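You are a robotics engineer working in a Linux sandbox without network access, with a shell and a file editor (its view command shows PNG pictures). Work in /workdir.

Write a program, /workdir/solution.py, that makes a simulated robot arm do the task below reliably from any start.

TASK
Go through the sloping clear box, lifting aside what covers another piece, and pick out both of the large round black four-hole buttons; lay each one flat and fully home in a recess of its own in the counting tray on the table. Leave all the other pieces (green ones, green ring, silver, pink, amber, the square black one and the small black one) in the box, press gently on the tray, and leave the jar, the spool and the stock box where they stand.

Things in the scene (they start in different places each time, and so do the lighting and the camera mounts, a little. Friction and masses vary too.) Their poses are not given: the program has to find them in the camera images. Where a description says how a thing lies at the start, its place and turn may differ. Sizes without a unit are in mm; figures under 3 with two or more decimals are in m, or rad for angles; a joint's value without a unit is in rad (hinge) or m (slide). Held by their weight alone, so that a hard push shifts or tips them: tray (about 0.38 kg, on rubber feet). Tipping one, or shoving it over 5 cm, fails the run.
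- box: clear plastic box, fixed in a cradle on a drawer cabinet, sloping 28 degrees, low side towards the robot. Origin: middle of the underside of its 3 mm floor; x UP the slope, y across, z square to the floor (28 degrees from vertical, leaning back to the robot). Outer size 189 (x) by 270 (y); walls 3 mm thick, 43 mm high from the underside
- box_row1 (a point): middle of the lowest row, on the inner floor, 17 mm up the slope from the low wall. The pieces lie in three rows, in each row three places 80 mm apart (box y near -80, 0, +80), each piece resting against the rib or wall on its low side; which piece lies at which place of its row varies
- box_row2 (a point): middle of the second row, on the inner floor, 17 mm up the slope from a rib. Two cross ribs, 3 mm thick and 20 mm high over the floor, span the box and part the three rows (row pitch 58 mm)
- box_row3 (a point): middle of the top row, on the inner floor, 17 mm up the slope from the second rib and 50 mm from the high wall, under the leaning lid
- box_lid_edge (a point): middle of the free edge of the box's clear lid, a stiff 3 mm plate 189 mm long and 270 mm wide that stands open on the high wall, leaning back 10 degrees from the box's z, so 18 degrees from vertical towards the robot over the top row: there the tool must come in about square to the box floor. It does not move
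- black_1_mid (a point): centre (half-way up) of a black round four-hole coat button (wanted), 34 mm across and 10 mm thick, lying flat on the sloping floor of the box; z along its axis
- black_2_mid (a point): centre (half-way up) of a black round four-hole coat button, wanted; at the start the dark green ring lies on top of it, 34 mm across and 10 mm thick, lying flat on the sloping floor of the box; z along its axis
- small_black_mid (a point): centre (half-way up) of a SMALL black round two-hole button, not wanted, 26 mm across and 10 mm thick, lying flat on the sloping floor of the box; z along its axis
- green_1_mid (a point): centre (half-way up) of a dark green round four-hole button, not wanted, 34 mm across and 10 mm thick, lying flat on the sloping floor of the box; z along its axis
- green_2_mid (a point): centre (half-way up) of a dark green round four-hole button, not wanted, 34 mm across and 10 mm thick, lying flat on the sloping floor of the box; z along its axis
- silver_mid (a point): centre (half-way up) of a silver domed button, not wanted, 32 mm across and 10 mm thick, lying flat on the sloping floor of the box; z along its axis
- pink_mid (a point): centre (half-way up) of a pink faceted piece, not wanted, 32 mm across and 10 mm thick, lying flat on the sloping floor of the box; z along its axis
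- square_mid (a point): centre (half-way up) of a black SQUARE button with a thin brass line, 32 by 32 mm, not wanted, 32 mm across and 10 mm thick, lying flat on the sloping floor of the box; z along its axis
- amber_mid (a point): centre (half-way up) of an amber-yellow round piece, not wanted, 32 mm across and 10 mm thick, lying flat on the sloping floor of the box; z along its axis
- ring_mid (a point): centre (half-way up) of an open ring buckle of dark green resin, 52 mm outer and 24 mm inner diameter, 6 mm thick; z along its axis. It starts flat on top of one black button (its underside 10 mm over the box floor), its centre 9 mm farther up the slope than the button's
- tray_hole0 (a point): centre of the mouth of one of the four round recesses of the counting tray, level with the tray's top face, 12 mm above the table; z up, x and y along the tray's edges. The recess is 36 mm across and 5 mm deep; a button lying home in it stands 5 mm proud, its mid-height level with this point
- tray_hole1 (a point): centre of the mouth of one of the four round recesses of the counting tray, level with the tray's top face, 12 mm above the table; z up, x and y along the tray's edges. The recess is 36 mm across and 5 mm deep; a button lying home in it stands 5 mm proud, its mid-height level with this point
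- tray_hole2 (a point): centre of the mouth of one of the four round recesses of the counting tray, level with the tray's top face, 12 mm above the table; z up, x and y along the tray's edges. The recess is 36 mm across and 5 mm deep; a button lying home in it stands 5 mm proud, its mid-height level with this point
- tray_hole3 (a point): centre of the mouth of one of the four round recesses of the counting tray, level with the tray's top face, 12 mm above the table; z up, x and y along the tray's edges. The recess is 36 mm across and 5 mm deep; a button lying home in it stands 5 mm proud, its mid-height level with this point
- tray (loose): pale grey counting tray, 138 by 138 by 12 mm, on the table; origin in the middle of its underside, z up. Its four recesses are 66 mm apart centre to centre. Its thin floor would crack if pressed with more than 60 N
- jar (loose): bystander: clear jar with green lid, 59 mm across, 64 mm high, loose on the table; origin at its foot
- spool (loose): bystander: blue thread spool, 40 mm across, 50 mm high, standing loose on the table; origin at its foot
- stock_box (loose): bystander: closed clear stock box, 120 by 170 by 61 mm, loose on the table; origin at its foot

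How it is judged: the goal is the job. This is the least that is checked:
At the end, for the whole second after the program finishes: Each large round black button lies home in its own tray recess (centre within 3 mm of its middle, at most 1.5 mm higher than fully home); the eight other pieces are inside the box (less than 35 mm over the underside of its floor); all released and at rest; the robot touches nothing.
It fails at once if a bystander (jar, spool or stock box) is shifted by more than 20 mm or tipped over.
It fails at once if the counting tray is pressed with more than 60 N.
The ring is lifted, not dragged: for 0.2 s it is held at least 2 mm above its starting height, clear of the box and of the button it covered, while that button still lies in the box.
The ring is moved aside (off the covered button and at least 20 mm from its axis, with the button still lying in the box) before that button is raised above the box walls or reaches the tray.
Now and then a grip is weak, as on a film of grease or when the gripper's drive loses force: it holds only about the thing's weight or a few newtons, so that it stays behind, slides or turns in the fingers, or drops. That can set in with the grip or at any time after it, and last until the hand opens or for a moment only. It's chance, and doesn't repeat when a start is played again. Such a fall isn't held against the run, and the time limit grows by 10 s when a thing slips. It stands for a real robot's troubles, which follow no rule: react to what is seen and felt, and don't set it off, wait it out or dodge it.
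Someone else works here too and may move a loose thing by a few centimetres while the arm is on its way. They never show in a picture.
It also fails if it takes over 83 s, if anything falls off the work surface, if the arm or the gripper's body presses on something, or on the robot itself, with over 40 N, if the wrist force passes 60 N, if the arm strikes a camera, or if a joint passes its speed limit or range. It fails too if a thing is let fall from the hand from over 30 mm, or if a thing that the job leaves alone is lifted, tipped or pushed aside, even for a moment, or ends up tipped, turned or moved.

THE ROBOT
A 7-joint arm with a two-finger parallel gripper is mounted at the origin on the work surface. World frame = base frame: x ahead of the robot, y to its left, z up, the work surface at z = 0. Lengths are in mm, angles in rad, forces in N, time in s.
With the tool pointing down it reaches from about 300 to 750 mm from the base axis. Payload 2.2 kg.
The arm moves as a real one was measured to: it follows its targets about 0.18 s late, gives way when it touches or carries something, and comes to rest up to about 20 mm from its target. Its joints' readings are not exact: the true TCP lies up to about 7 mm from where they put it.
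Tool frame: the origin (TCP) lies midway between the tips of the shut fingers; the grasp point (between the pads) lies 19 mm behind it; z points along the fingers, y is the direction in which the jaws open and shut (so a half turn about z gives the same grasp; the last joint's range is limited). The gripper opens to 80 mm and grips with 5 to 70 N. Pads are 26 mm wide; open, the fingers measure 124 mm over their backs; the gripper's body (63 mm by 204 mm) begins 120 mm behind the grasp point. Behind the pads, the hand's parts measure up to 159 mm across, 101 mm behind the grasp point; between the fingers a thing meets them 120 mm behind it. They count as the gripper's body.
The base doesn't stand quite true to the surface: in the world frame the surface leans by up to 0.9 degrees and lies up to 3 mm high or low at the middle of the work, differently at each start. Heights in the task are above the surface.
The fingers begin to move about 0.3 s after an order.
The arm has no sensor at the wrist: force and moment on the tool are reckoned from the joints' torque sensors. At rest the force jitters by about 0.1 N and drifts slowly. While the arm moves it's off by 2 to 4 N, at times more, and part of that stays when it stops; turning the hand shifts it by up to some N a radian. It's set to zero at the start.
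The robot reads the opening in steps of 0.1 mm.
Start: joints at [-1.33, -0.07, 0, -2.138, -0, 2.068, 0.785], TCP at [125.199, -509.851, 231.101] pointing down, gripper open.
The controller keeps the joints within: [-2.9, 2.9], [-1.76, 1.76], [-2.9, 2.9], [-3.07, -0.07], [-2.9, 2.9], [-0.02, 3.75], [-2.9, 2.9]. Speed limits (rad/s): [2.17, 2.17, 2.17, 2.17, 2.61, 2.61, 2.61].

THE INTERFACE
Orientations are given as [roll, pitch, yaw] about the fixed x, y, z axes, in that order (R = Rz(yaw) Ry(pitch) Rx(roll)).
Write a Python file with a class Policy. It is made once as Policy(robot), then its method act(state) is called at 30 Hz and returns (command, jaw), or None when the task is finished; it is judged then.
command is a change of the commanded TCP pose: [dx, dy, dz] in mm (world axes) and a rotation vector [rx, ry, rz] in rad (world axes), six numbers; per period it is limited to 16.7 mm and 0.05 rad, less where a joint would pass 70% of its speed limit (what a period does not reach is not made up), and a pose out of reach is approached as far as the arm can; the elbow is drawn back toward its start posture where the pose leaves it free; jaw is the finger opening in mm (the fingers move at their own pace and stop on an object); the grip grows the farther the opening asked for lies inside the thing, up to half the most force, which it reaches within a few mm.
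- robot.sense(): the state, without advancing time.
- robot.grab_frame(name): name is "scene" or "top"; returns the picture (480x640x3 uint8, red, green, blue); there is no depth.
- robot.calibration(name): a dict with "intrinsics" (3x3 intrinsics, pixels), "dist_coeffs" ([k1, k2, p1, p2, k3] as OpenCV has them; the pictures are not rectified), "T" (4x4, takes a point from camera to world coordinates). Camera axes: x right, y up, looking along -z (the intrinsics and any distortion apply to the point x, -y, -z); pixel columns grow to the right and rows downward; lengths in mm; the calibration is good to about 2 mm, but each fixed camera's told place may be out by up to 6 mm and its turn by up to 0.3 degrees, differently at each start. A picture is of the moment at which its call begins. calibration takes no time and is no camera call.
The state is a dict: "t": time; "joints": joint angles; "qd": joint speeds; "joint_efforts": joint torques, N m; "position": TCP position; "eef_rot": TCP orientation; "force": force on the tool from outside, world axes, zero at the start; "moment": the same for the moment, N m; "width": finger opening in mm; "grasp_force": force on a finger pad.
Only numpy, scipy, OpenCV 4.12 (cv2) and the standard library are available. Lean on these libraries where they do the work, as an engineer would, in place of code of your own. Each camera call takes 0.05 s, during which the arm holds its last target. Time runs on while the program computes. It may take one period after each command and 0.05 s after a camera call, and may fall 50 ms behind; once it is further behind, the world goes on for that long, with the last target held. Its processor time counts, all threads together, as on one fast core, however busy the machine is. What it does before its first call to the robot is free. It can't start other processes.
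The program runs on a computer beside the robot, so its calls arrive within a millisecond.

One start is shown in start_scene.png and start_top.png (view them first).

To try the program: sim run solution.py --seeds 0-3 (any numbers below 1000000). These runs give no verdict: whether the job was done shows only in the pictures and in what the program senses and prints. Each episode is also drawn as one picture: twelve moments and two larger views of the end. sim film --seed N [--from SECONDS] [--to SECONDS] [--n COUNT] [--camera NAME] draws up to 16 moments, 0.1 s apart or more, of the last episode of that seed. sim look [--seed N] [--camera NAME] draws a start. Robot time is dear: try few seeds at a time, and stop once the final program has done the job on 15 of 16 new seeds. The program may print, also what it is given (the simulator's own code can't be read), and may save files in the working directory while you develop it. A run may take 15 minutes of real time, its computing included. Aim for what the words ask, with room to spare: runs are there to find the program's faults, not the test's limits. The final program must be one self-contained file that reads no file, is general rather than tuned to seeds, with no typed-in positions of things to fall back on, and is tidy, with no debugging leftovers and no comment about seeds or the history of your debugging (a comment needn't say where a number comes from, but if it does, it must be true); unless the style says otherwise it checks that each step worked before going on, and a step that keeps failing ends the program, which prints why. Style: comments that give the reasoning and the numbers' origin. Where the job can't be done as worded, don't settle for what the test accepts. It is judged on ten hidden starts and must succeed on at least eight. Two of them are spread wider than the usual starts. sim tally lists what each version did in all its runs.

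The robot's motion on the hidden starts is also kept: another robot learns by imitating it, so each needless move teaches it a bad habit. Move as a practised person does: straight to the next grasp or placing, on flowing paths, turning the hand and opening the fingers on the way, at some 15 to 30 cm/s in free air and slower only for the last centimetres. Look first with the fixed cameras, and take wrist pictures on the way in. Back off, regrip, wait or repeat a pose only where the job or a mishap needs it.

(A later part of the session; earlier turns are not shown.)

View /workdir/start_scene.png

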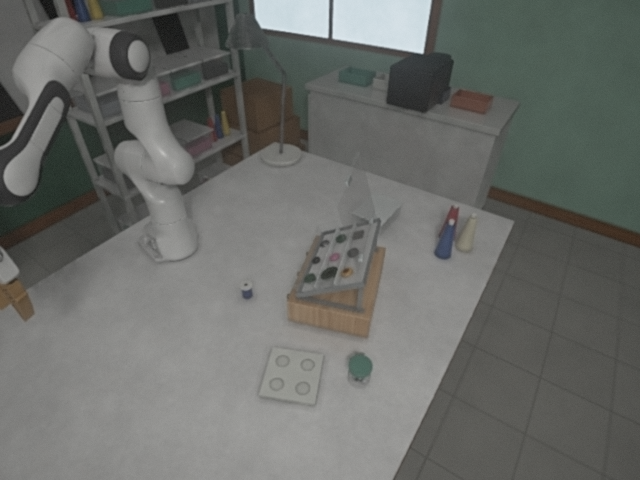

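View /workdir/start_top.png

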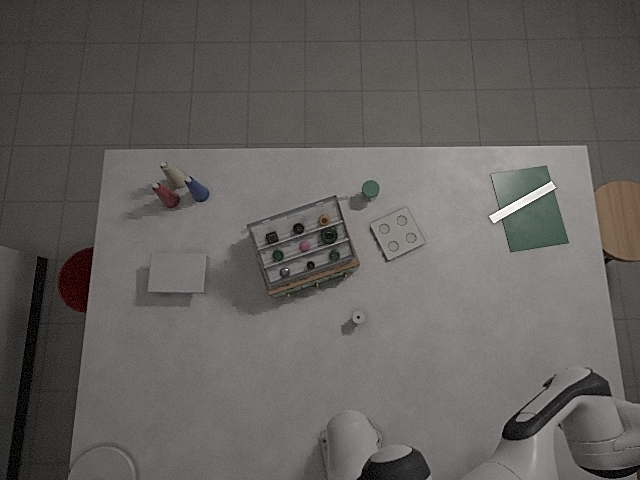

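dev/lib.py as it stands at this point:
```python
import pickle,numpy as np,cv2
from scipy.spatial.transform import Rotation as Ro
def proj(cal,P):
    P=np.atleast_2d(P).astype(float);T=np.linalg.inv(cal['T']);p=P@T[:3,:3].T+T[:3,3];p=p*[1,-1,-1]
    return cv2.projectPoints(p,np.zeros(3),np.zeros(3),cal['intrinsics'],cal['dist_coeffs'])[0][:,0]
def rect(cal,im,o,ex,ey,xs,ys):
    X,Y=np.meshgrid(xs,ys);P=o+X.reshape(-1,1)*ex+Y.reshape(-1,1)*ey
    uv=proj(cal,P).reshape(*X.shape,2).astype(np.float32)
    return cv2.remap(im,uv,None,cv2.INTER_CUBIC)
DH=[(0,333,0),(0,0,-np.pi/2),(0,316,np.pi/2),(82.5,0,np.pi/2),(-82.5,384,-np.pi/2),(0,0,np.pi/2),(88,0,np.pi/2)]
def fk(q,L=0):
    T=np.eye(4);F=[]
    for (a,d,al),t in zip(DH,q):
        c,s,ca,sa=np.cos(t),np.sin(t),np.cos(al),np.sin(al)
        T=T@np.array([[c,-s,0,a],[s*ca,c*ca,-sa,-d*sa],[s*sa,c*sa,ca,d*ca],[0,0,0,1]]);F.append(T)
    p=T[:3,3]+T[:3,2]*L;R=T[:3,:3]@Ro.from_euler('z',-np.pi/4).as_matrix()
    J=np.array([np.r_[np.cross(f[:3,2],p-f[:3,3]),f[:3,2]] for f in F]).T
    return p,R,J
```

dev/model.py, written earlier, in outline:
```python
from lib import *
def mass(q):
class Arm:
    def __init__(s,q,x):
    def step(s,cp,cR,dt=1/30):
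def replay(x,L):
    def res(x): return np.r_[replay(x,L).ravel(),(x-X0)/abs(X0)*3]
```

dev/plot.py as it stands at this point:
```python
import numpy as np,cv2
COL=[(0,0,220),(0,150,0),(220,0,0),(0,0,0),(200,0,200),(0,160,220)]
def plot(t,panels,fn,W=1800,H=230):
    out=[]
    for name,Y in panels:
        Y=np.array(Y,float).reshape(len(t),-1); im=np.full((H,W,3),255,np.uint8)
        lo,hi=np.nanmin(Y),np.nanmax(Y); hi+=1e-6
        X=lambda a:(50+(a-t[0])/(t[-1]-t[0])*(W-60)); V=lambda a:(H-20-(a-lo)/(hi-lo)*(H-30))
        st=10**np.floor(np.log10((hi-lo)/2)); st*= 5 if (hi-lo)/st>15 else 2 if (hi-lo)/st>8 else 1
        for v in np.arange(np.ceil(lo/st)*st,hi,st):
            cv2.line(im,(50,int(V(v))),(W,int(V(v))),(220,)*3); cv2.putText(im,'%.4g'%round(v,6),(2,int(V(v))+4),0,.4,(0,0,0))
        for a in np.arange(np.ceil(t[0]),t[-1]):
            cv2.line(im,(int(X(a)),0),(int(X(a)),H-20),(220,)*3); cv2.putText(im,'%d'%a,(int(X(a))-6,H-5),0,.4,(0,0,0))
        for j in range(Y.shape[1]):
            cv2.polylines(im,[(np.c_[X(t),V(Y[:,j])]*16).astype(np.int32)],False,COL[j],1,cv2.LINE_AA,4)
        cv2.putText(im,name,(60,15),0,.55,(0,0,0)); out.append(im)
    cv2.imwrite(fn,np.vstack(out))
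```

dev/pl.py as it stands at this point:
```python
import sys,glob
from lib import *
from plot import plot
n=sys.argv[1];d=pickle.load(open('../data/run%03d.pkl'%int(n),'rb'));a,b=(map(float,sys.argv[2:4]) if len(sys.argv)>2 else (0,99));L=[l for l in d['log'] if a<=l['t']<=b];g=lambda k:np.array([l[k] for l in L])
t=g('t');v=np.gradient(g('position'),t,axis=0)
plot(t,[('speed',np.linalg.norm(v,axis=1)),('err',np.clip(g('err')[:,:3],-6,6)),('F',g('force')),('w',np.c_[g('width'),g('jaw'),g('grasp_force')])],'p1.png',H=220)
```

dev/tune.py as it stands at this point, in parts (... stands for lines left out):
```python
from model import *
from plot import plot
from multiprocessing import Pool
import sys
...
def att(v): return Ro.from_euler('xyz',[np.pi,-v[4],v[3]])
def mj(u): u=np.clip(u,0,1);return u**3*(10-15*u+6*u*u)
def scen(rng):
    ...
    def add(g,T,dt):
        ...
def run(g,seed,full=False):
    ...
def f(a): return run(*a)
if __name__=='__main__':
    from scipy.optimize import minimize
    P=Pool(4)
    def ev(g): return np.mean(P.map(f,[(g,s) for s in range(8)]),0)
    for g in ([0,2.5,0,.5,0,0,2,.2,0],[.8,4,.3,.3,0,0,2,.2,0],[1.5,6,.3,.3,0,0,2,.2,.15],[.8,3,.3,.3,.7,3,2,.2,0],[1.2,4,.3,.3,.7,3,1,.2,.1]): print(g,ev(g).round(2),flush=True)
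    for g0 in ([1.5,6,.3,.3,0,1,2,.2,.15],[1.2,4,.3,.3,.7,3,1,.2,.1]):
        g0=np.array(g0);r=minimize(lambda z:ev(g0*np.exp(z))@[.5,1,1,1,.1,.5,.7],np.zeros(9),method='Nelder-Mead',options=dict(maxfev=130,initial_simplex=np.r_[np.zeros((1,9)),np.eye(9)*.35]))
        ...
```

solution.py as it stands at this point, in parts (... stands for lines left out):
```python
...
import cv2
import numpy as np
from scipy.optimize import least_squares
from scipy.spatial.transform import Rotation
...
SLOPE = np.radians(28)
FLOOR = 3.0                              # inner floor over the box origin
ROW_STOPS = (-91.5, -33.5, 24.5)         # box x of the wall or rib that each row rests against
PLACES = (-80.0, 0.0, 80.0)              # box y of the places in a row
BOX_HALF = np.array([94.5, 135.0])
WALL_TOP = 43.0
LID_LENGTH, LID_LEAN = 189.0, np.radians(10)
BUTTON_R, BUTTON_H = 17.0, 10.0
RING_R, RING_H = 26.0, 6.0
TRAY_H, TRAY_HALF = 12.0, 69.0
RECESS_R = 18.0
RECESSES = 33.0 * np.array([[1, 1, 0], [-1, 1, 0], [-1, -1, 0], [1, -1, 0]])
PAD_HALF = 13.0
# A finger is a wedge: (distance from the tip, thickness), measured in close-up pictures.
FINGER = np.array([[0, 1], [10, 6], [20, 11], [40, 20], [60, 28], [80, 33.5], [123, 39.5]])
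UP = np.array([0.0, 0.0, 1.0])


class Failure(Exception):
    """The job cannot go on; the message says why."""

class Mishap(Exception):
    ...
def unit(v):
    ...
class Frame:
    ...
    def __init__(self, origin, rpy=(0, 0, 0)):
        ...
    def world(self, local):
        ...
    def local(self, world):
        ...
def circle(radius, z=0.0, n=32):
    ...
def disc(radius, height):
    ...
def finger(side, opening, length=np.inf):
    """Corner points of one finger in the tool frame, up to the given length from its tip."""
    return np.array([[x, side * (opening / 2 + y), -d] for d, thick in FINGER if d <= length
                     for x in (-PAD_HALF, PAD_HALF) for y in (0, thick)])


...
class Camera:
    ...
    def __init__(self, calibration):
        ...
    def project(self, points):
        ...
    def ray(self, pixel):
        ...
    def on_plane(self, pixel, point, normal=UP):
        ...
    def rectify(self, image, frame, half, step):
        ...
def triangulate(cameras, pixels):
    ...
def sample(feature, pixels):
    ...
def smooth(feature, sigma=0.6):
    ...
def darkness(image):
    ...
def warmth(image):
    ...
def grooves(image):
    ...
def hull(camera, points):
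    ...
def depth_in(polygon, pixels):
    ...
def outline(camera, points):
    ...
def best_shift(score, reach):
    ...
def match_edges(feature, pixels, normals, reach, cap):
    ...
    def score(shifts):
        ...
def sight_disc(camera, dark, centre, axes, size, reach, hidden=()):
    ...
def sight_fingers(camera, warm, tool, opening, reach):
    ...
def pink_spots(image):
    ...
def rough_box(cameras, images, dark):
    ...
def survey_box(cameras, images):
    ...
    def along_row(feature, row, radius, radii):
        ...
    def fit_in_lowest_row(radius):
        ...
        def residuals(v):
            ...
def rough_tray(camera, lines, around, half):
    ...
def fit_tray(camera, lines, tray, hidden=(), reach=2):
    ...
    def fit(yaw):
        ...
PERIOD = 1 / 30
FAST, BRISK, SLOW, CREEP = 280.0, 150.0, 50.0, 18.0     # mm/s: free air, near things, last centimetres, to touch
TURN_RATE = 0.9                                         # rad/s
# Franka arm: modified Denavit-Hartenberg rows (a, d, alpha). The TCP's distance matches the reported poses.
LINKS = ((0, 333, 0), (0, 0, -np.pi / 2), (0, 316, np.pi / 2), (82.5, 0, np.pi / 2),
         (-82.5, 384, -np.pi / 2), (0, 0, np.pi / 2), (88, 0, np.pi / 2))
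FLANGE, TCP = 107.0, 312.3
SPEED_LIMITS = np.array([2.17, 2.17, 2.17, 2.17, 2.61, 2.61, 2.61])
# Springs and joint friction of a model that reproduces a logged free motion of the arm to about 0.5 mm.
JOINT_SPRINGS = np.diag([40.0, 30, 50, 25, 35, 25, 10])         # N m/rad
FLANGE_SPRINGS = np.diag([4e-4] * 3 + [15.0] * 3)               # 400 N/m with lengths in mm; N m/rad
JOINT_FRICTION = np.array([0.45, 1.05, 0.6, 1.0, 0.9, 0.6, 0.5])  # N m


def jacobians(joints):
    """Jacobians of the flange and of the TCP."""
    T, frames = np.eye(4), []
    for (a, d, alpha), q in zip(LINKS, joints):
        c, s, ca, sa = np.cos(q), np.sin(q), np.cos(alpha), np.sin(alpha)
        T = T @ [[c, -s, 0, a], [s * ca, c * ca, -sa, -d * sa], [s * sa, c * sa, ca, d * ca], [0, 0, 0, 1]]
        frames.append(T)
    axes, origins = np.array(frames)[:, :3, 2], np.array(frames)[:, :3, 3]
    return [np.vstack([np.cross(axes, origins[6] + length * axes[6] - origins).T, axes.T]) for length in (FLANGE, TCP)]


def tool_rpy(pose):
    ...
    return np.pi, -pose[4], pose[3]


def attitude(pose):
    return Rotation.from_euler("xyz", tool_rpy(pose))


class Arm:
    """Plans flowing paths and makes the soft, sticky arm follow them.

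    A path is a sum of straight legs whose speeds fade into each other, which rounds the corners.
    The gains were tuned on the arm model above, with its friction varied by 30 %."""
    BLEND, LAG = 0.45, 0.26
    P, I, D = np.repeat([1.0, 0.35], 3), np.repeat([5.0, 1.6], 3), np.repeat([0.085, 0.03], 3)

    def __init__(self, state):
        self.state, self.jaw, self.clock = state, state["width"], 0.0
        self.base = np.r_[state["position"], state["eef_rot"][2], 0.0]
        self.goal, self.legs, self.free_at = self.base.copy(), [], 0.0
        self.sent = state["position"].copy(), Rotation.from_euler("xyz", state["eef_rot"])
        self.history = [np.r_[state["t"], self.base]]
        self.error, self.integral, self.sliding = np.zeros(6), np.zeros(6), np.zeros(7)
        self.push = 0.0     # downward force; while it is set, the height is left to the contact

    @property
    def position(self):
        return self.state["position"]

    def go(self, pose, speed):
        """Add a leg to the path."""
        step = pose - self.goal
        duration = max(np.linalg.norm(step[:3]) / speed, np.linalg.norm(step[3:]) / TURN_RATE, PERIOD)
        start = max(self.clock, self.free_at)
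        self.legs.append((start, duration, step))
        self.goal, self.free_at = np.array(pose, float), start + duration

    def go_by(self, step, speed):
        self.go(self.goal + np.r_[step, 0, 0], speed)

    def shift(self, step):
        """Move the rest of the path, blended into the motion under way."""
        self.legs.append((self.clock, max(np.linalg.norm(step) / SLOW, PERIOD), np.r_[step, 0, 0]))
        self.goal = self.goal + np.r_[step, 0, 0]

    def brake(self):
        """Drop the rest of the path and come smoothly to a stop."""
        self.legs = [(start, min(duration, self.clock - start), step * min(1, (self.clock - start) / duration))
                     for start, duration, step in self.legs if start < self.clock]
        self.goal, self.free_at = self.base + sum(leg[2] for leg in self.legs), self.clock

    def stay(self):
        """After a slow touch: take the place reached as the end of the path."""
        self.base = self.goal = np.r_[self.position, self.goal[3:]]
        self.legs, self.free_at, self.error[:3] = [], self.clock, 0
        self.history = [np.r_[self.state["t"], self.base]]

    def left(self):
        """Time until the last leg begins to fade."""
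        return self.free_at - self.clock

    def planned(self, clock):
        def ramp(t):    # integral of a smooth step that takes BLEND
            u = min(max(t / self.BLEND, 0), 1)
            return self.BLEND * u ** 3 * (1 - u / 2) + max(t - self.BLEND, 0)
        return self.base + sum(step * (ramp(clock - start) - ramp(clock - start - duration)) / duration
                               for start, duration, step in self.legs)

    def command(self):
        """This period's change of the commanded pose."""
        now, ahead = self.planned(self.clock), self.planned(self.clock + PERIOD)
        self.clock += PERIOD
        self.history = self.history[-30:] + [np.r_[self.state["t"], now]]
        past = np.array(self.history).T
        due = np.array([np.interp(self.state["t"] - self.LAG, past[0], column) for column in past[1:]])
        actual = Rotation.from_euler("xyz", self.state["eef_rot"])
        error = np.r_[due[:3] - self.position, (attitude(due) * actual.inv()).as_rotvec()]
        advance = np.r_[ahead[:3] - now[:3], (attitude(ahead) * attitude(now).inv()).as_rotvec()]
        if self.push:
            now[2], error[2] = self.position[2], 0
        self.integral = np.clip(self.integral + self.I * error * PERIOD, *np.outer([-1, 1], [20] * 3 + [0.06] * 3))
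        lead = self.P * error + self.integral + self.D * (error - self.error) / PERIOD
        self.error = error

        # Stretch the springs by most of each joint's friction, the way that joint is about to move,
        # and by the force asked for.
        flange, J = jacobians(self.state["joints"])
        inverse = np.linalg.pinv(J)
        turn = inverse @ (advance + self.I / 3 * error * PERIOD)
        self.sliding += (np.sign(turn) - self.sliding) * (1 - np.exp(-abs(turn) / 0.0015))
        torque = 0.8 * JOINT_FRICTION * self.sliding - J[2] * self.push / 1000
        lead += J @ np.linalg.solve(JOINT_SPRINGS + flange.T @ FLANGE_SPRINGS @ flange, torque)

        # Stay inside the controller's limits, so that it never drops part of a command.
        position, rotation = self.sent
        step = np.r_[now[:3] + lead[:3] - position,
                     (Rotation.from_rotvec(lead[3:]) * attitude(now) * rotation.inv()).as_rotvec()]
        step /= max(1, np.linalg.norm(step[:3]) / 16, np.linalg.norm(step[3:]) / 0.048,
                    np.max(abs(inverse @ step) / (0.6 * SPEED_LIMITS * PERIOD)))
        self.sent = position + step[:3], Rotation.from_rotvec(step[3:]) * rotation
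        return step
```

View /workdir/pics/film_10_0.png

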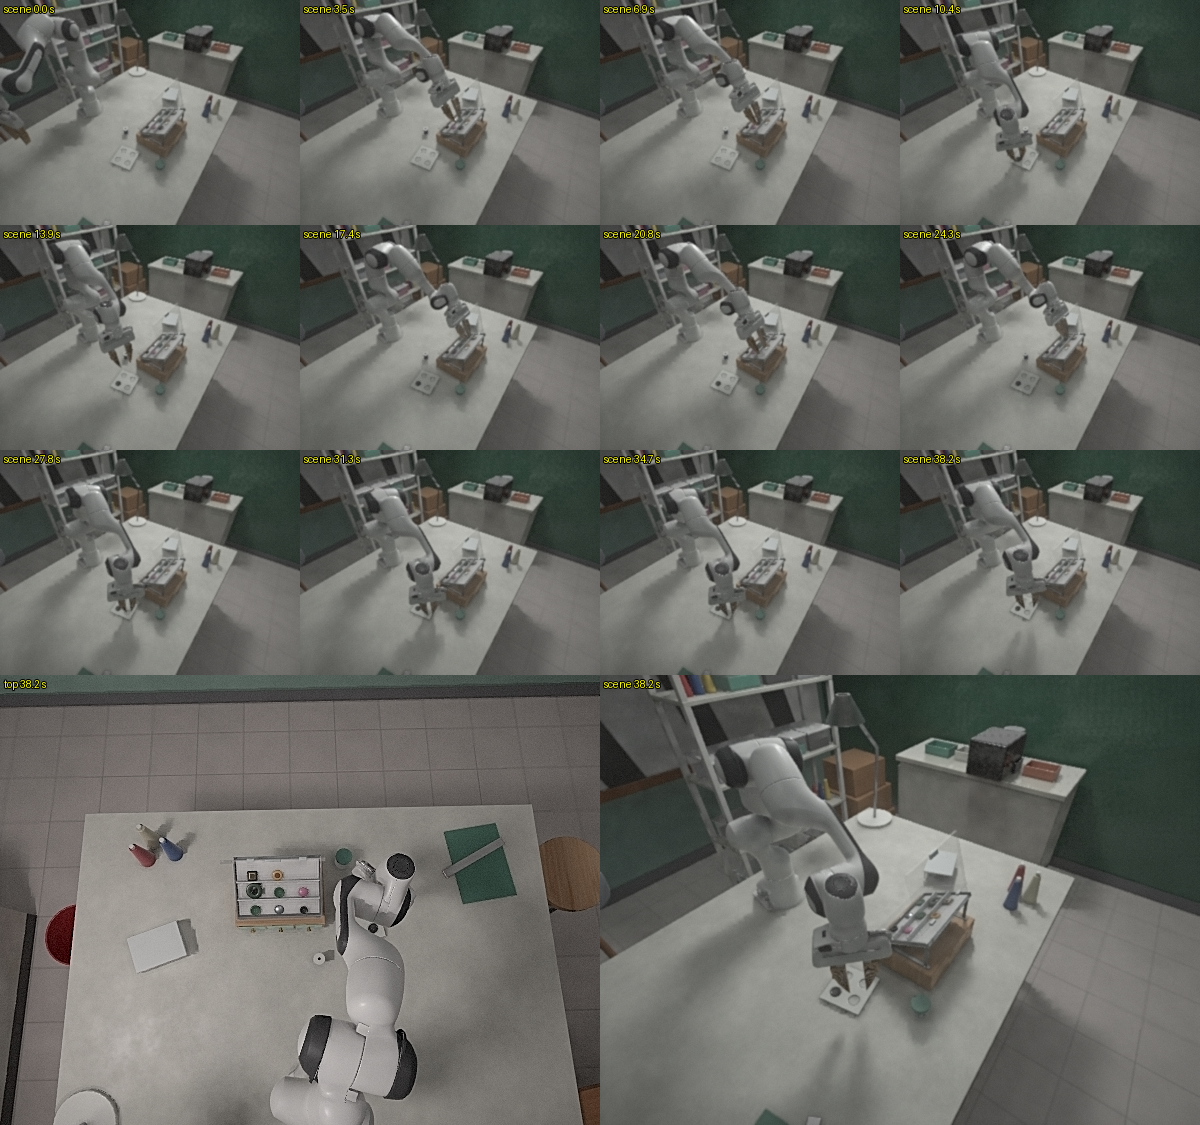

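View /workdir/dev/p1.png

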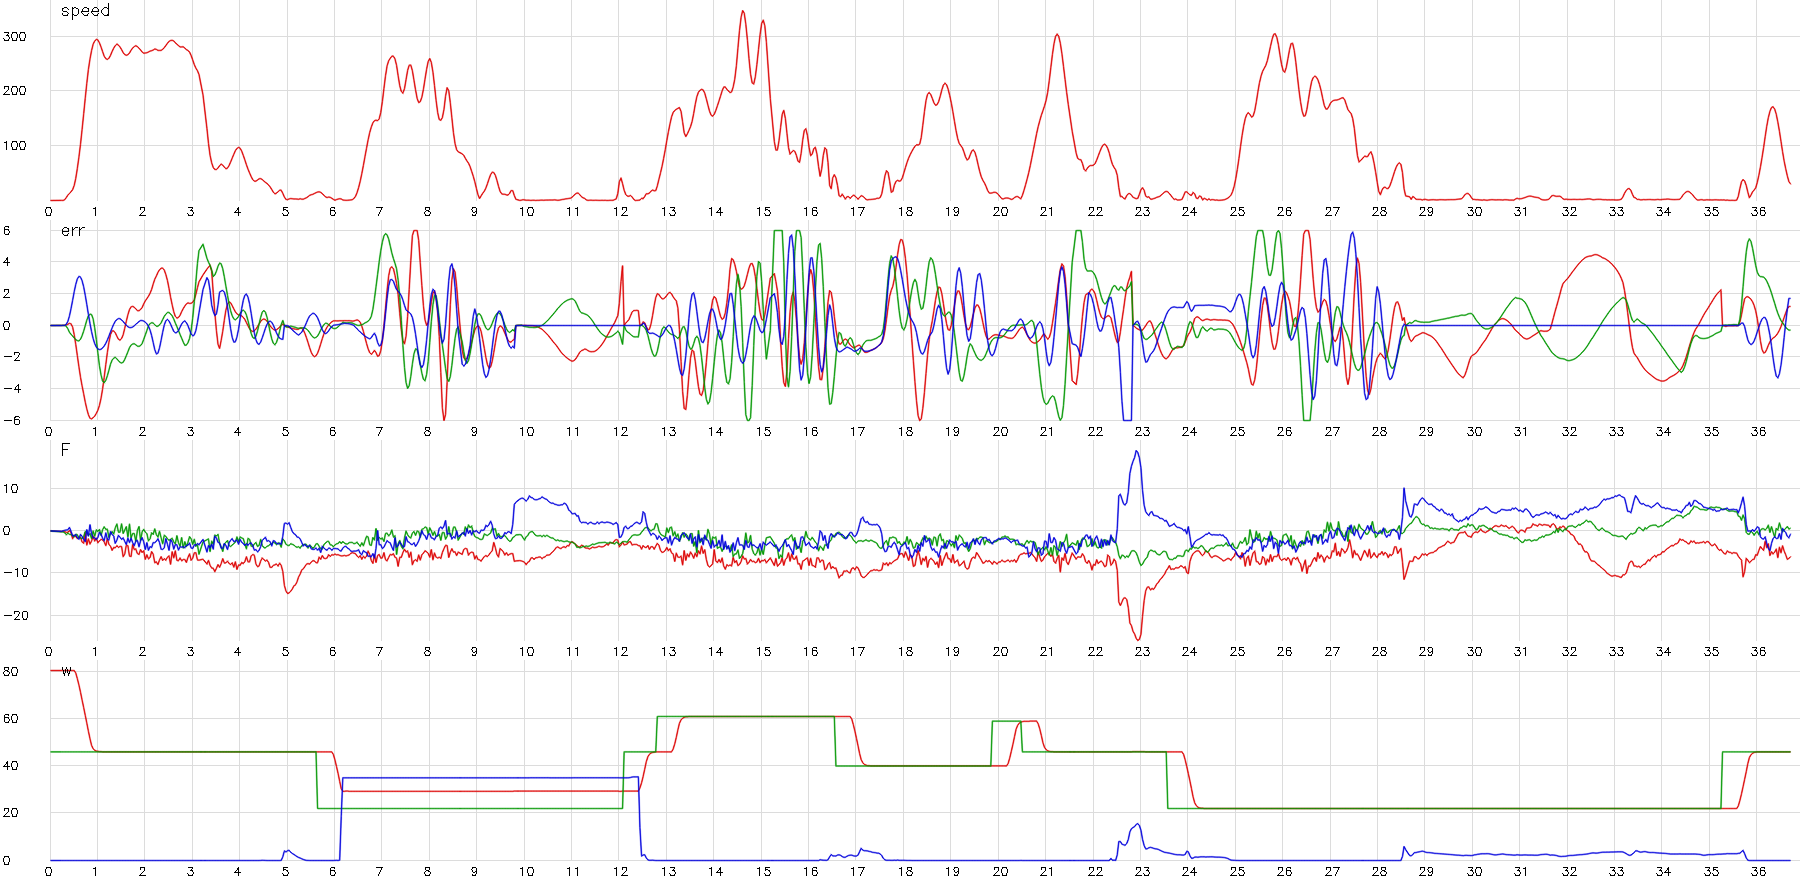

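```bash
cd /workdir; sim film --seed 0 --from 16 --to 18.2 --n 12 --camera top; cd dev; cat > pz.py <<'E'
import sys
from lib import *
out=[]
for n in sys.argv[1:]:
  d=pickle.load(open('../data/run%03d.pkl'%int(n),'rb'))
  for name,st,im in d['pics'][2:]:
    u=proj(d['cal'][name],st['position'])[0].astype(int);u=np.clip(u,40,[599,439]);z=cv2.convertScaleAbs(cv2.resize(im[u[1]-40:u[1]+40,u[0]-40:u[0]+40],(400,400),interpolation=cv2.INTER_CUBIC),alpha=1.4)
    cv2.putText(z,'%s %s %.1f'%(n,name,st['t']),(5,15),0,.5,(255,0,0));out.append(z)
out+=[out[0]*0]*(-len(out)%5)
cv2.imwrite('f.png',np.vstack([np.hstack(out[i:i+5]) for i in range(0,len(out),5)])[...,::-1])
E
python3 pz.py 0; python3 -c "
import pickle,numpy as np
for l in pickle.load(open('../data/run000.pkl','rb'))['log']:
  if 6<l['t']<6.3 or 12.3<l['t']<12.65 or 16.3<l['t']<17.2: print(round(l['t'],2),round(l['width'],1),round(l['grasp_force'],1),l['err'][:3].round(1))"
```

View /workdir/dev/f.png

```text
picture: /workdir/pics/part_0_0.png
6.03 39.8 0.1 [ 0.3 -0.2  0. ]
6.07 36.8 0.0 [ 0.3 -0.1  0.1]
6.1 33.5 0.1 [0.3 0.  0.1]
6.13 30.4 18.8 [0.3 0.1 0.1]
6.17 29.3 35.0 [0.3 0.2 0.1]
6.2 29.3 35.0 [0.3 0.2 0.1]
6.23 29.4 35.0 [0.3 0.2 0.1]
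6.27 29.4 35.0 [0.3 0.2 0.1]
12.33 29.4 35.4 [ 0.9 -0.7  0. ]
12.37 29.4 35.4 [ 1.  -0.7  0. ]
12.4 29.4 35.4 [ 0.9 -0.7  0. ]
12.43 30.7 13.9 [0. 0. 0.]
12.47 32.9 1.9 [0. 0. 0.]
12.5 35.6 2.3 [ 0.2 -0.1  0.1]
12.53 38.6 2.4 [ 0.2 -0.1  0.1]
12.57 41.7 1.1 [-0.1 -0.3 -0.1]
12.6 43.9 0.3 [-0.3 -0.6 -0.4]
12.63 45.0 0.1 [-0.2 -1.  -0.5]
16.33 61.0 0.1 [-1.3  0.2 -1.7]
16.37 61.0 0.1 [ 0.2 -2.  -0.5]
16.4 61.0 0.3 [ 1.5 -3.9  0.6]
16.43 61.0 1.5 [ 2.2 -5.   1.3]
16.47 61.0 2.5 [ 2.1 -4.9  0.9]
16.5 61.0 2.0 [ 1.5 -4.2  0.1]
16.53 61.0 1.9 [ 0.6 -3.2 -0.8]
16.57 61.0 1.9 [-0.3 -2.  -1.3]
16.6 61.0 2.3 [-0.9 -1.  -1.6]
16.63 61.0 2.4 [-1.2 -0.4 -1.7]
16.67 61.0 2.1 [-1.2 -0.5 -1.6]
16.7 61.0 1.6 [-1.  -0.9 -1.6]
16.73 61.0 1.4 [-0.9 -1.2 -1.5]
16.77 61.0 1.4 [-0.9 -1.3 -1.4]
16.8 61.0 1.8 [-0.9 -1.1 -1.4]
16.83 61.0 2.1 [-1.1 -0.9 -1.4]
16.87 61.0 2.2 [-1.2 -0.8 -1.5]
16.9 59.9 2.2 [-1.3 -0.9 -1.5]
16.93 57.6 2.0 [-1.4 -1.2 -1.6]
16.97 54.8 1.9 [-1.4 -1.5 -1.6]
17.0 51.8 1.9 [-1.3 -1.7 -1.6]
17.03 48.5 2.3 [-1.3 -1.8 -1.5]
17.07 45.3 3.8 [-1.2 -1.7 -1.4]
17.1 42.7 5.2 [-1.4 -1.5 -1.4]
17.13 41.4 4.4 [-1.5 -1.2 -1.5]
17.17 40.7 4.1 [-1.7 -1.1 -1.6]
```

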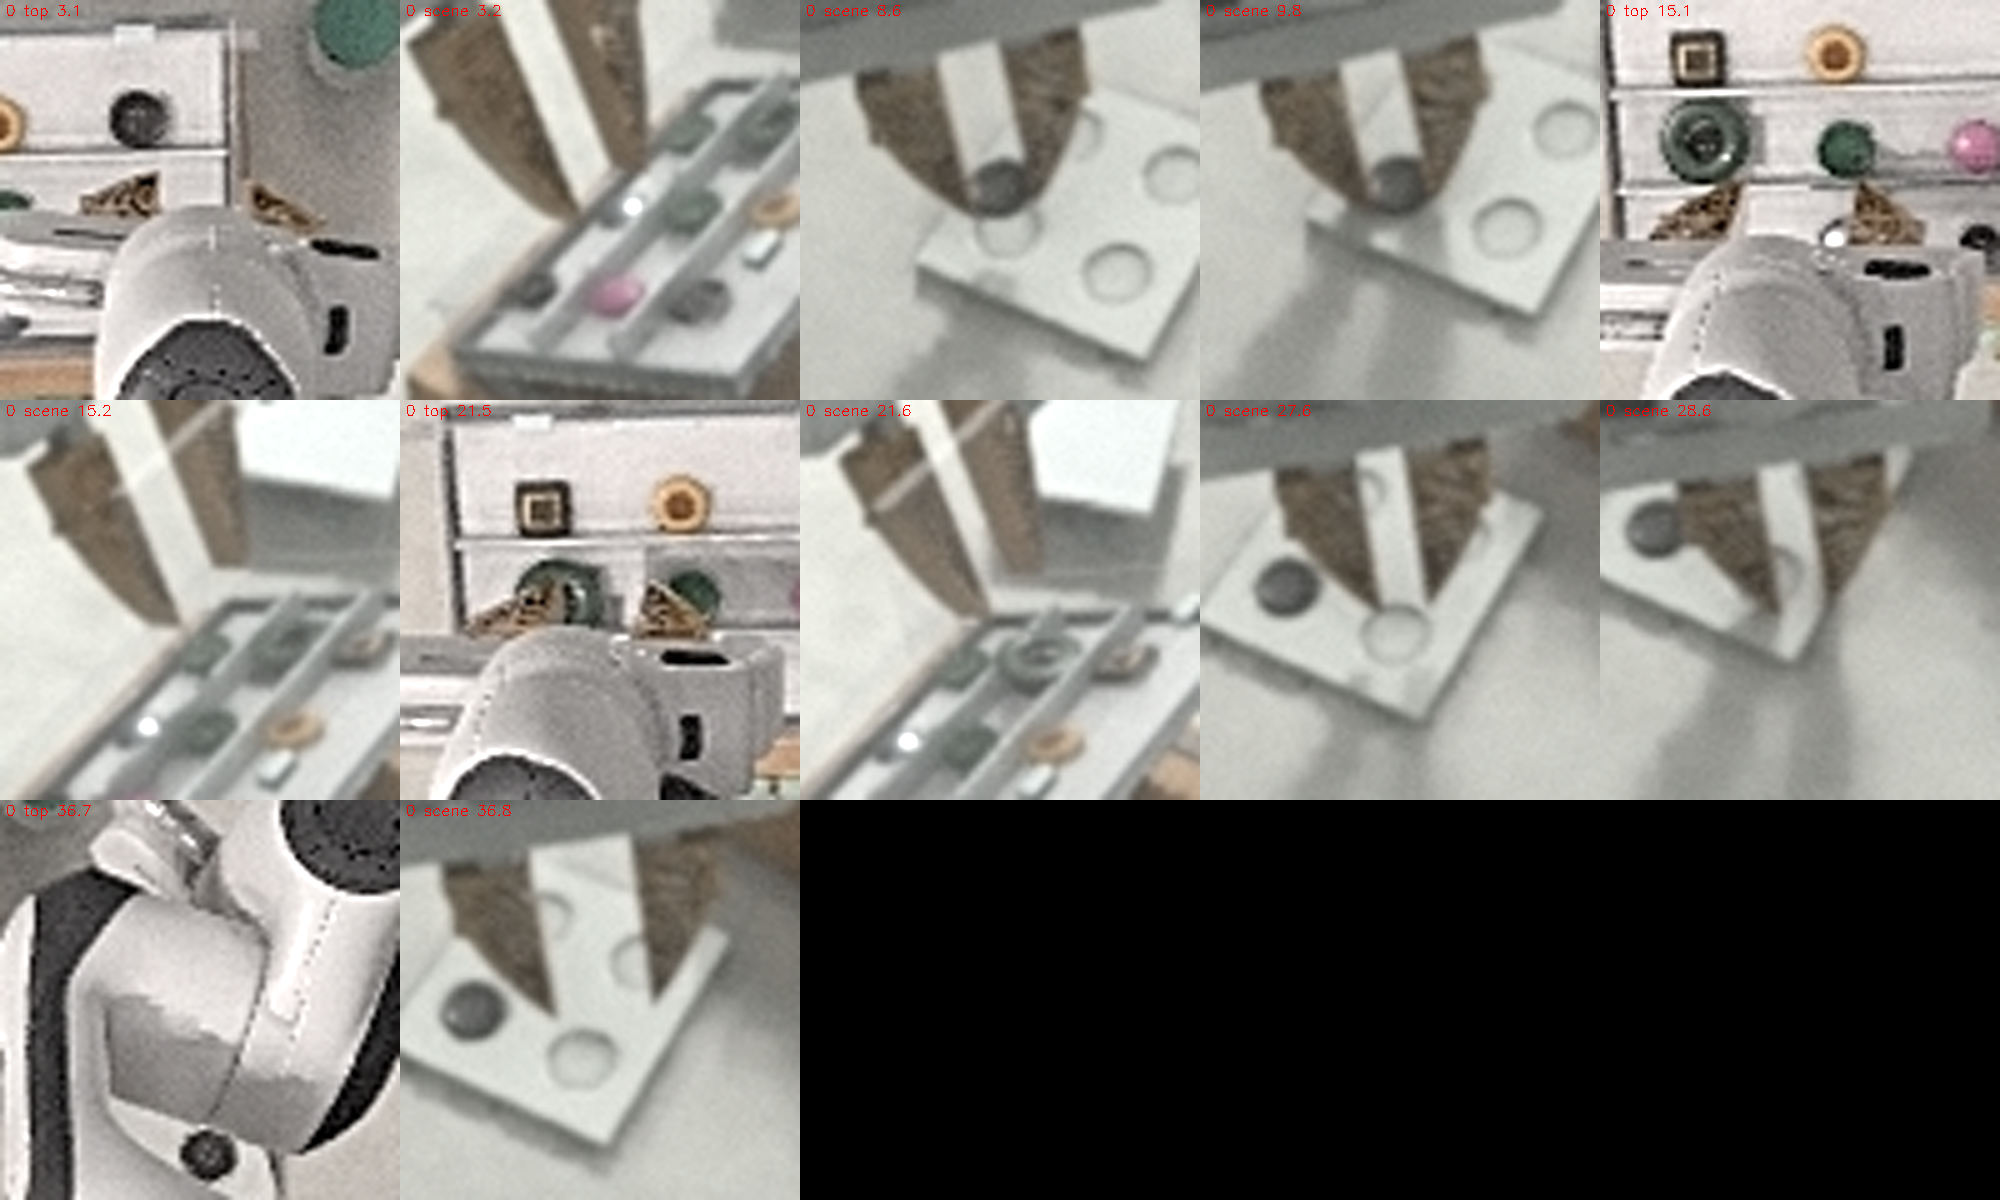

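```bash
cd /workdir/dev; python3 - <<'E'
s=open('base.py').read()
a=s.index('class Arm:')
s=s[:a]+'''class Arm:
    """Plans flowing paths and makes the soft, sticky arm follow them.

    A path is a sum of straight legs whose speeds fade into each other, which rounds the corners.
    The gains were tuned on the arm model above, with its friction and delay varied."""
    BLEND, DELAY = 0.5, 0.09
    P, I, D = np.repeat([0.5, 0.2], 3), np.repeat([4.0, 1.5], 3), np.repeat([0.03, 0.01], 3)
    MASS, INERTIA, RELIEF, SWITCH, SEEK = 5.0, 1.0, 0.8, 0.0015, 0.33

    def __init__(self, state):
        self.state, self.jaw = state, state["width"]
        self.base = np.r_[state["position"], state["eef_rot"][2], 0.0]
        self.goal, self.legs, self.free_at = self.base.copy(), [], 0.0
        self.sent = state["position"].copy(), Rotation.from_euler("xyz", state["eef_rot"])
        self.error, self.integral, self.sliding = np.zeros(6), np.zeros(6), np.zeros(7)
        self.push = 0.0     # downward force; while it is set, the height is left to the contact

    @property
    def clock(self):
        return self.state["t"]

    @property
    def position(self):
        return self.state["position"]

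    def go(self, pose, speed):
        """Add a leg to the path."""
        step = pose - self.goal
        duration = max(np.linalg.norm(step[:3]) / speed, np.linalg.norm(step[3:]) / TURN_RATE, PERIOD)
        start = max(self.clock, self.free_at)
        self.legs.append((start, duration, step))
        self.goal, self.free_at = np.array(pose, float), start + duration

    def go_by(self, step, speed):
        self.go(self.goal + np.r_[step, 0, 0], speed)

    def shift(self, step):
        """Move the rest of the path, blended into the motion under way."""
        self.legs.append((self.clock, max(np.linalg.norm(step) / SLOW, PERIOD), np.r_[step, 0, 0]))
        self.goal = self.goal + np.r_[step, 0, 0]

    def brake(self):
        """Drop the rest of the path and come smoothly to a stop."""
        self.legs = [(start, min(duration, self.clock - start), step * min(1, (self.clock - start) / duration))
                     for start, duration, step in self.legs if start < self.clock]
        self.goal, self.free_at = self.base + sum(leg[2] for leg in self.legs), self.clock

    def stay(self):
        """After a slow touch: take the place reached as the end of the path."""
        self.base = self.goal = np.r_[self.position, self.goal[3:]]
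        self.legs, self.free_at, self.error[:3] = [], self.clock, 0

    def left(self):
        """Time until the last leg begins to fade."""
        return self.free_at - self.clock

    def planned(self, clock):
        def ramp(t):    # integral of a smooth step that takes BLEND
            u = min(max(t / self.BLEND, 0), 1)
            return self.BLEND * u ** 3 * (1 - u / 2) + max(t - self.BLEND, 0)
        return self.base + sum(step * (ramp(clock - start) - ramp(clock - start - duration)) / duration
                               for start, duration, step in self.legs)

    def command(self):
        """This period's change of the commanded pose."""
        due, before, now, after = (self.planned(self.clock + t) for t in (-self.DELAY, -PERIOD, 0, PERIOD))
        actual = Rotation.from_euler("xyz", self.state["eef_rot"])
        error = np.r_[due[:3] - self.position, (attitude(due) * actual.inv()).as_rotvec()]
        speeds = [np.r_[b[:3] - a[:3], (attitude(b) * attitude(a).inv()).as_rotvec()] / PERIOD
                  for a, b in ((before, now), (now, after))]
        if self.push:
            now[2], error[2] = self.position[2], 0
        self.integral = np.clip(self.integral + self.I * error * PERIOD, *np.outer([-1, 1], [20] * 3 + [0.06] * 3))
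        lead = self.P * error + self.integral + self.D * (error - self.error) / PERIOD
        self.error = error

        # Stretch the arm's springs by the torque the motion needs: damping, inertia, the force asked for,
        # and most of each joint's friction, the way that joint is about to move.
        flange, J = jacobians(self.state["joints"])
        inverse = np.linalg.pinv(J)
        rate, gain = inverse @ np.mean(speeds, 0), inverse @ (speeds[1] - speeds[0]) / PERIOD
        turn = (rate + inverse @ (self.SEEK * self.I * error)) * PERIOD
        self.sliding += (np.sign(turn) - self.sliding) * (1 - np.exp(-abs(turn) / self.SWITCH))
        springs, dampers, inertia = (np.diag(joint) + flange.T @ np.diag(np.repeat([linear * 1e-6, angular], 3)) @ flange
                                     for joint, linear, angular in (SPRINGS, DAMPERS, (self.INERTIA*np.array([.5,.6,.4,.15,.1,.1,.1]), self.MASS, 0)))
        torque = dampers @ rate + inertia @ gain + self.RELIEF * FRICTION * self.sliding - J[2] * self.push / 1000
        lead += J @ np.linalg.solve(springs, torque)

        # Stay inside the controller's limits, so that it never drops part of a command.
        position, rotation = self.sent
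        step = np.r_[now[:3] + lead[:3] - position,
                     (Rotation.from_rotvec(lead[3:]) * attitude(now) * rotation.inv()).as_rotvec()]
        step /= max(1, np.linalg.norm(step[:3]) / 16, np.linalg.norm(step[3:]) / 0.048,
                    np.max(abs(inverse @ step) / (0.6 * SPEED_LIMITS * PERIOD)))
        self.sent = position + step[:3], Rotation.from_rotvec(step[3:]) * rotation
        return step
'''
a=s.index('# Springs and joint');b=s.index('def jacobians')
s=s[:a]+'''# A model that reproduces a logged free motion of the arm to about 0.5 mm. SI units: per joint, then
# linear and angular at the flange.
SPRINGS = [40, 30, 50, 25, 35, 25, 10], 400, 15
DAMPERS = [4.2, 6.3, 5.3, 5.3, 3.2, 2.1, 1.1], 35, 2.1
FRICTION = np.array([0.45, 1.05, 0.6, 1.0, 0.9, 0.6, 0.5])


'''+s[b:]
open('base.py','w').write(s)
E
cat > tune2.py <<'E'
import model as M,numpy as np,base as B,sys
from lib import fk,Ro
from plot import plot
from multiprocessing import Pool
XF=np.load('x.npy')
def run(g,seed,full=False):
    p,i,d,rp,ri,delay,mass,ine,rel,sw,seek=g
    A=type('A',(B.Arm,),dict(P=np.repeat([p,p*rp],3),I=np.repeat([i,i*ri],3),D=np.repeat([d,d*rp],3),DELAY=delay,MASS=mass,INERTIA=ine,RELIEF=rel,SWITCH=sw,SEEK=seek))
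    rng=np.random.default_rng(seed);x=XF.copy();x[5:14]*=rng.uniform(.7,1.3,9);x[2]+=(seed%3-.5)*.012;x[1]*=rng.uniform(.9,1.1);m=M.Arm(M.Q0,x);T=[0]
    st=lambda:dict(t=T[0],position=m.p.copy(),eef_rot=Ro.from_matrix(m.R).as_euler('xyz'),joints=m.q.copy(),width=80)
    a=A(st());box=B.Frame([600+rng.uniform(-40,40),rng.uniform(90,180),140],(0,-.489,rng.uniform(-.1,.45)));bp=lambda x,y,z:np.r_[box.world([x,y,z]),box.yaw,.489]
    tr=np.array([rng.uniform(400,620),rng.uniform(-380,-170),12]);E=[];W=[];C=[];P=[]
    def until(left,w):
        while a.left()>left:
            a.command();m.step(*a.sent);T[0]+=1/30;a.state=st();E.append(a.error);W.append(w);C.append(a.sent[0]);P.append(m.p)
    y=rng.choice([-80,0,80]);a.go(bp(44,y,80),280);a.go(bp(44,y,48),70);until(0,0);a.shift(rng.normal(0,4,3));a.go_by(-box.normal*22,70);a.go_by(-box.normal*15,50);until(0,0);a.go_by(-box.normal*7,18);until(-.8,1)
    a.go(bp(44,y,65),150);a.go(bp(0,-180,65),280);a.go(np.r_[tr+[0,0,80],-.6,0],280);a.go_by([0,0,-50],150);a.go_by([0,0,-20],50);until(0,0);a.shift(rng.normal(0,2,3)*[1,1,0]);a.go_by([0,0,-10],18);until(0,0);until(-.6,2)
    a.go_by(rng.normal(0,3,3)*[1,1,0],6);until(-.8,2)
    a.go_by([0,0,80],150);a.go(bp(-20,-180,65),280);a.go(bp(-7,80,75),280);a.go(bp(-7,80,48),70);until(-.1,0);a.go(bp(-7,80,25),70);a.go(bp(-7,80,11),50);until(-.8,1)
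    E,W,C,P=map(np.array,(E,W,C,P));n=np.linalg.norm(E[:,:3],axis=1)
    if full: return E,W,C,P
    rms=lambda v:np.sqrt(np.mean(v**2))
    return [rms(n[W==1]),rms(n[W==2]),rms(n[W==0]),np.degrees(np.abs(E[W>0,3:5])).mean(),rms(np.diff(E[:,:3],2,axis=0)),rms(np.diff(C,2,axis=0))]
def f(a): return run(*a)
if __name__=='__main__':
    from scipy.optimize import minimize
    P=Pool(4);ev=lambda g:np.mean(P.map(f,[(g,s) for s in range(8)]),0)
    g0=np.array([.5,4,.03,.4,.35,.09,5,1,.8,.0015,.33]);print(ev(g0).round(2),flush=True)
    r=minimize(lambda z:ev(g0*np.exp(z))@[1,1,.3,.5,5,1],np.zeros(11),method='Nelder-Mead',options=dict(maxfev=150,initial_simplex=np.r_[np.zeros((1,11)),np.eye(11)*.3]))
    g=g0*np.exp(r.x);print(g.round(4).tolist(),ev(g).round(2))
    o=[]
    for s in (1,2):
        E,W,C,Q=run(g,s,True);o+=[('err',E[:400,:3]),('speed',np.c_[np.linalg.norm(np.diff(Q,axis=0),axis=1),np.linalg.norm(np.diff(C,axis=0),axis=1)][:400]*30)]
    k=min(len(v) for _,v in o);plot(np.arange(k)/30,[(a,v[:k]) for a,v in o],'p1.png')
E
time OMP_NUM_THREADS=1 timeout 3000 python3 tune2.py
```

View /workdir/dev/p1.png

```text
[1.82 1.08 2.66 0.12 0.1  0.44]
[0.5236, 3.8406, 0.0466, 0.2172, 0.4066, 0.1132, 2.9329, 1.2074, 0.6328, 0.002, 0.5257] [1.06 0.87 2.28 0.12 0.09 0.34]

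real	4m45.250s
user	18m30.625s
sys	0m0.375s
```

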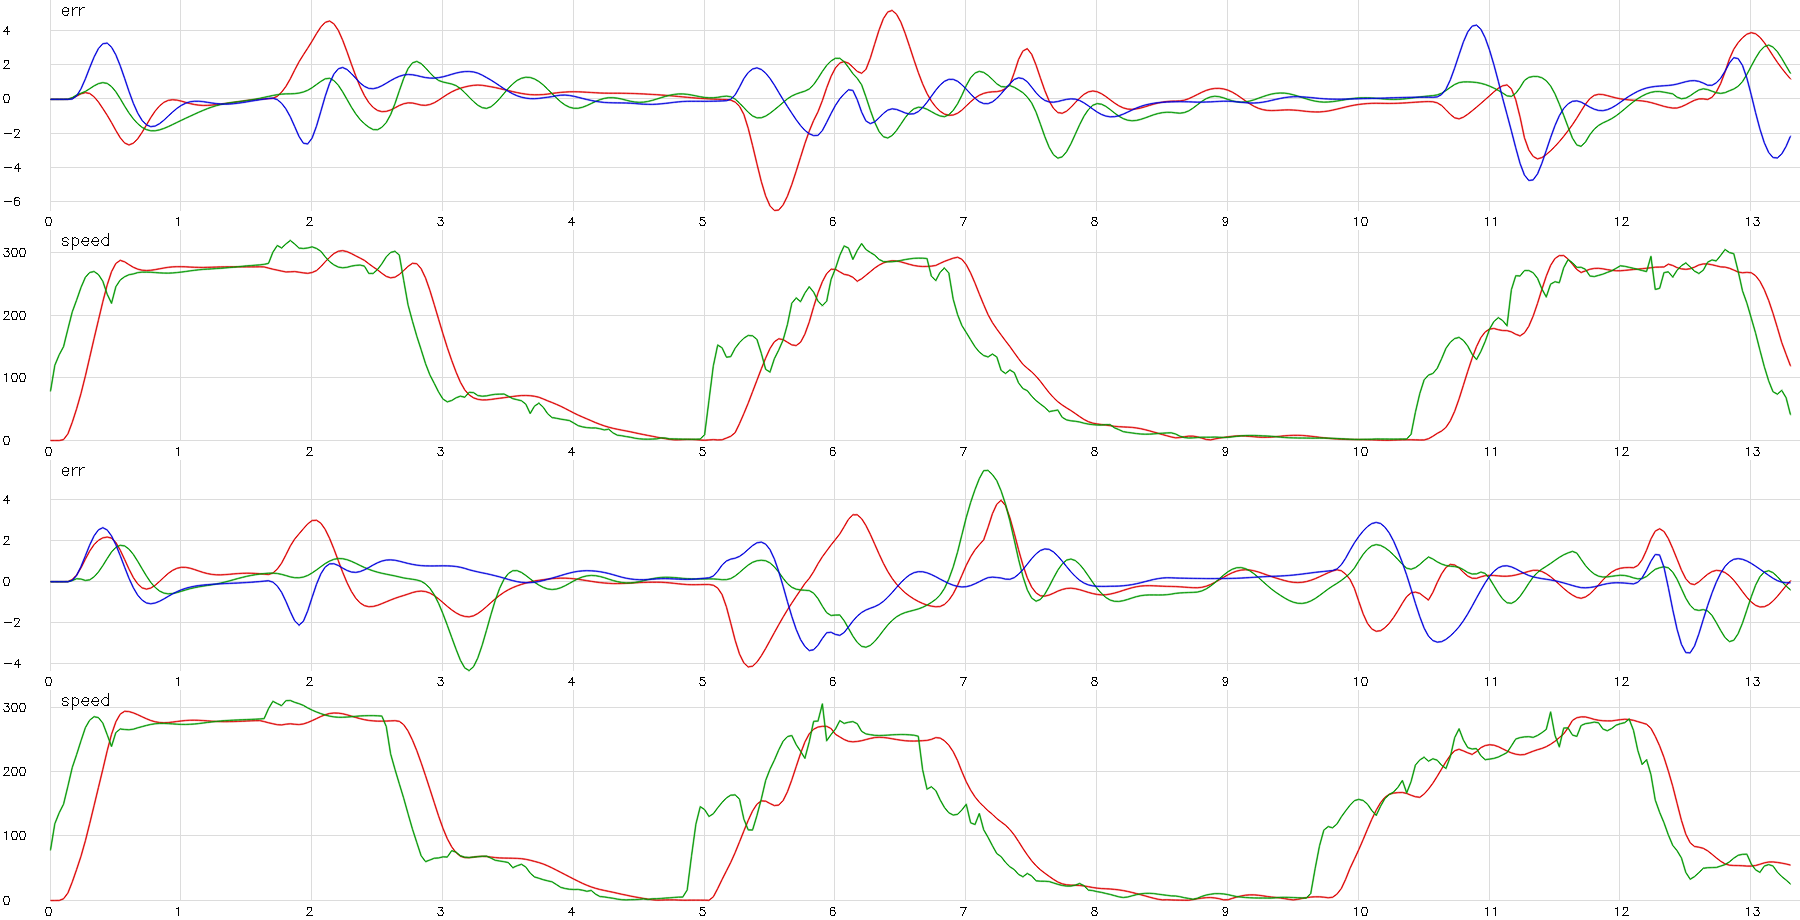

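```bash
cd /workdir/dev; python3 - <<'E'
s=open('base.py').read()
s=s.replace("0.5, 0.09\n","0.5, 0.11\n").replace("np.repeat([0.5, 0.2], 3), np.repeat([4.0, 1.5], 3), np.repeat([0.03, 0.01], 3)","np.repeat([0.5, 0.12], 3), np.repeat([3.8, 1.5], 3), np.repeat([0.045, 0.01], 3)")
s=s.replace("    MASS, INERTIA, RELIEF, SWITCH, SEEK = 5.0, 1.0, 0.8, 0.0015, 0.33\n","").replace("self.SEEK * self.I * error","0.5 * self.I * error").replace("self.SWITCH","0.002").replace("self.RELIEF","0.65").replace("(self.INERTIA*np.array([.5,.6,.4,.15,.1,.1,.1]), self.MASS, 0)","INERTIAS").replace("FRICTION = np","INERTIAS = [0.6, 0.7, 0.5, 0.2, 0.1, 0.1, 0.1], 3, 0\nFRICTION = np")
s=s.replace("side * (opening / 2 + y)","side * (opening / 2 + PAD_GAP + y)").replace("PAD_HALF = 13.0\n","PAD_HALF = 13.0\nPAD_GAP = 1.2                            # each tip stands this much wider than the opening reads (measured)\n")
open('base.py','w').write(s)
E
cat > t4.py <<'E'
import pickle,sys
from base import *
d=pickle.load(open('../data/run000.pkl','rb'));cams=[Camera(d['cal'][n]) for n in('top','scene')];P=d['pics']
survey_box(cams,[P[0][2],P[1][2]]);c=cams[1];tr=fit_tray(c,grooves(P[1][2]),Frame([514.68,-172.28,15.84],(0,0,.205)))[0]
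out=[]
for n,st,im in P:
    if n!='scene':continue
    t,q=fit_tray(c,grooves(im),tr);print(round(st['t'],1),(t.origin-tr.origin).round(2),np.degrees(t.yaw-tr.yaw).round(2),round(q,2))
    if 14<st['t']<22:
        p,q=sight_disc(c,darkness(im),t.world(RECESSES[2]),t.axes,(17,10),3);print('   b',t.local(c.on_plane(p,t.origin))-RECESSES[2],q)
    if 8<st['t']<16:
        u=c.project(tr.world(RECESSES[2])).astype(int)-[25,35];z=cv2.convertScaleAbs(cv2.resize(im[u[1]:u[1]+50,u[0]:u[0]+50],None,fx=12,fy=12,interpolation=cv2.INTER_CUBIC),alpha=1.6)
        def dr(px,col):
            for v in (px-u+.5)*12-.5: cv2.circle(z,tuple(np.round(v).astype(int)),1,col,-1)
        dr(c.project(t.world(RECESSES[2]+circle(18))),(0,0,255))
        if st['t']<10:
            tool=Frame(st['position']+[-3.94,5.19,2.69],st['eef_rot']);p,q=sight_fingers(c,warmth(im),tool,st['width'],3);s=p-c.project(tool.origin);print('   f',(c.on_plane(p,tool.origin)-tool.origin)@tool.axes,q)
            for k in(-1,1): dr(outline(c,tool.world(finger(k,st['width'])))[0]+s,(0,255,0))
            dr(outline(c,tool.world(np.array([-2.2,0,-.5])+disc(17,10)))[0]+s,(255,0,0))
        else: dr(outline(c,t.world(RECESSES[2]+disc(17,10)))[0],(255,0,0))
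        out.append(z)
cv2.imwrite('f.png',np.hstack(out)[...,::-1])
E
python3 t4.py
```

View /workdir/dev/f.png

```text
0.1 [-0.11 -0.08  0.  ] 0.01 0.44
3.2 [-0.11 -0.08  0.  ] -0.01 0.43
8.6 [-0.75  0.04  0.  ] 0.03 0.34
   f [-2.64086567 -0.26098988 -0.02109456] 0.25659826
9.8 [-1.45 -1.82  0.  ] 2.15 0.35
   f [-2.52792595  0.31735764 -0.00567016] 0.27249897
15.2 [-2.54  2.08  0.  ] -1.95 0.4
   b [-0.48355874 -0.23569318  0.        ] 0.2022046
21.6 [-2.43  2.16  0.  ] -2.26 0.4
   b [-0.46383096 -0.74942901  0.        ] 0.20199853
27.6 [-2.43  1.96  0.  ] -2.38 0.26
28.6 [5.68 6.42 0.  ] -1.58 0.13
36.8 [-3.96  1.25  0.  ] -4.0 0.27
```

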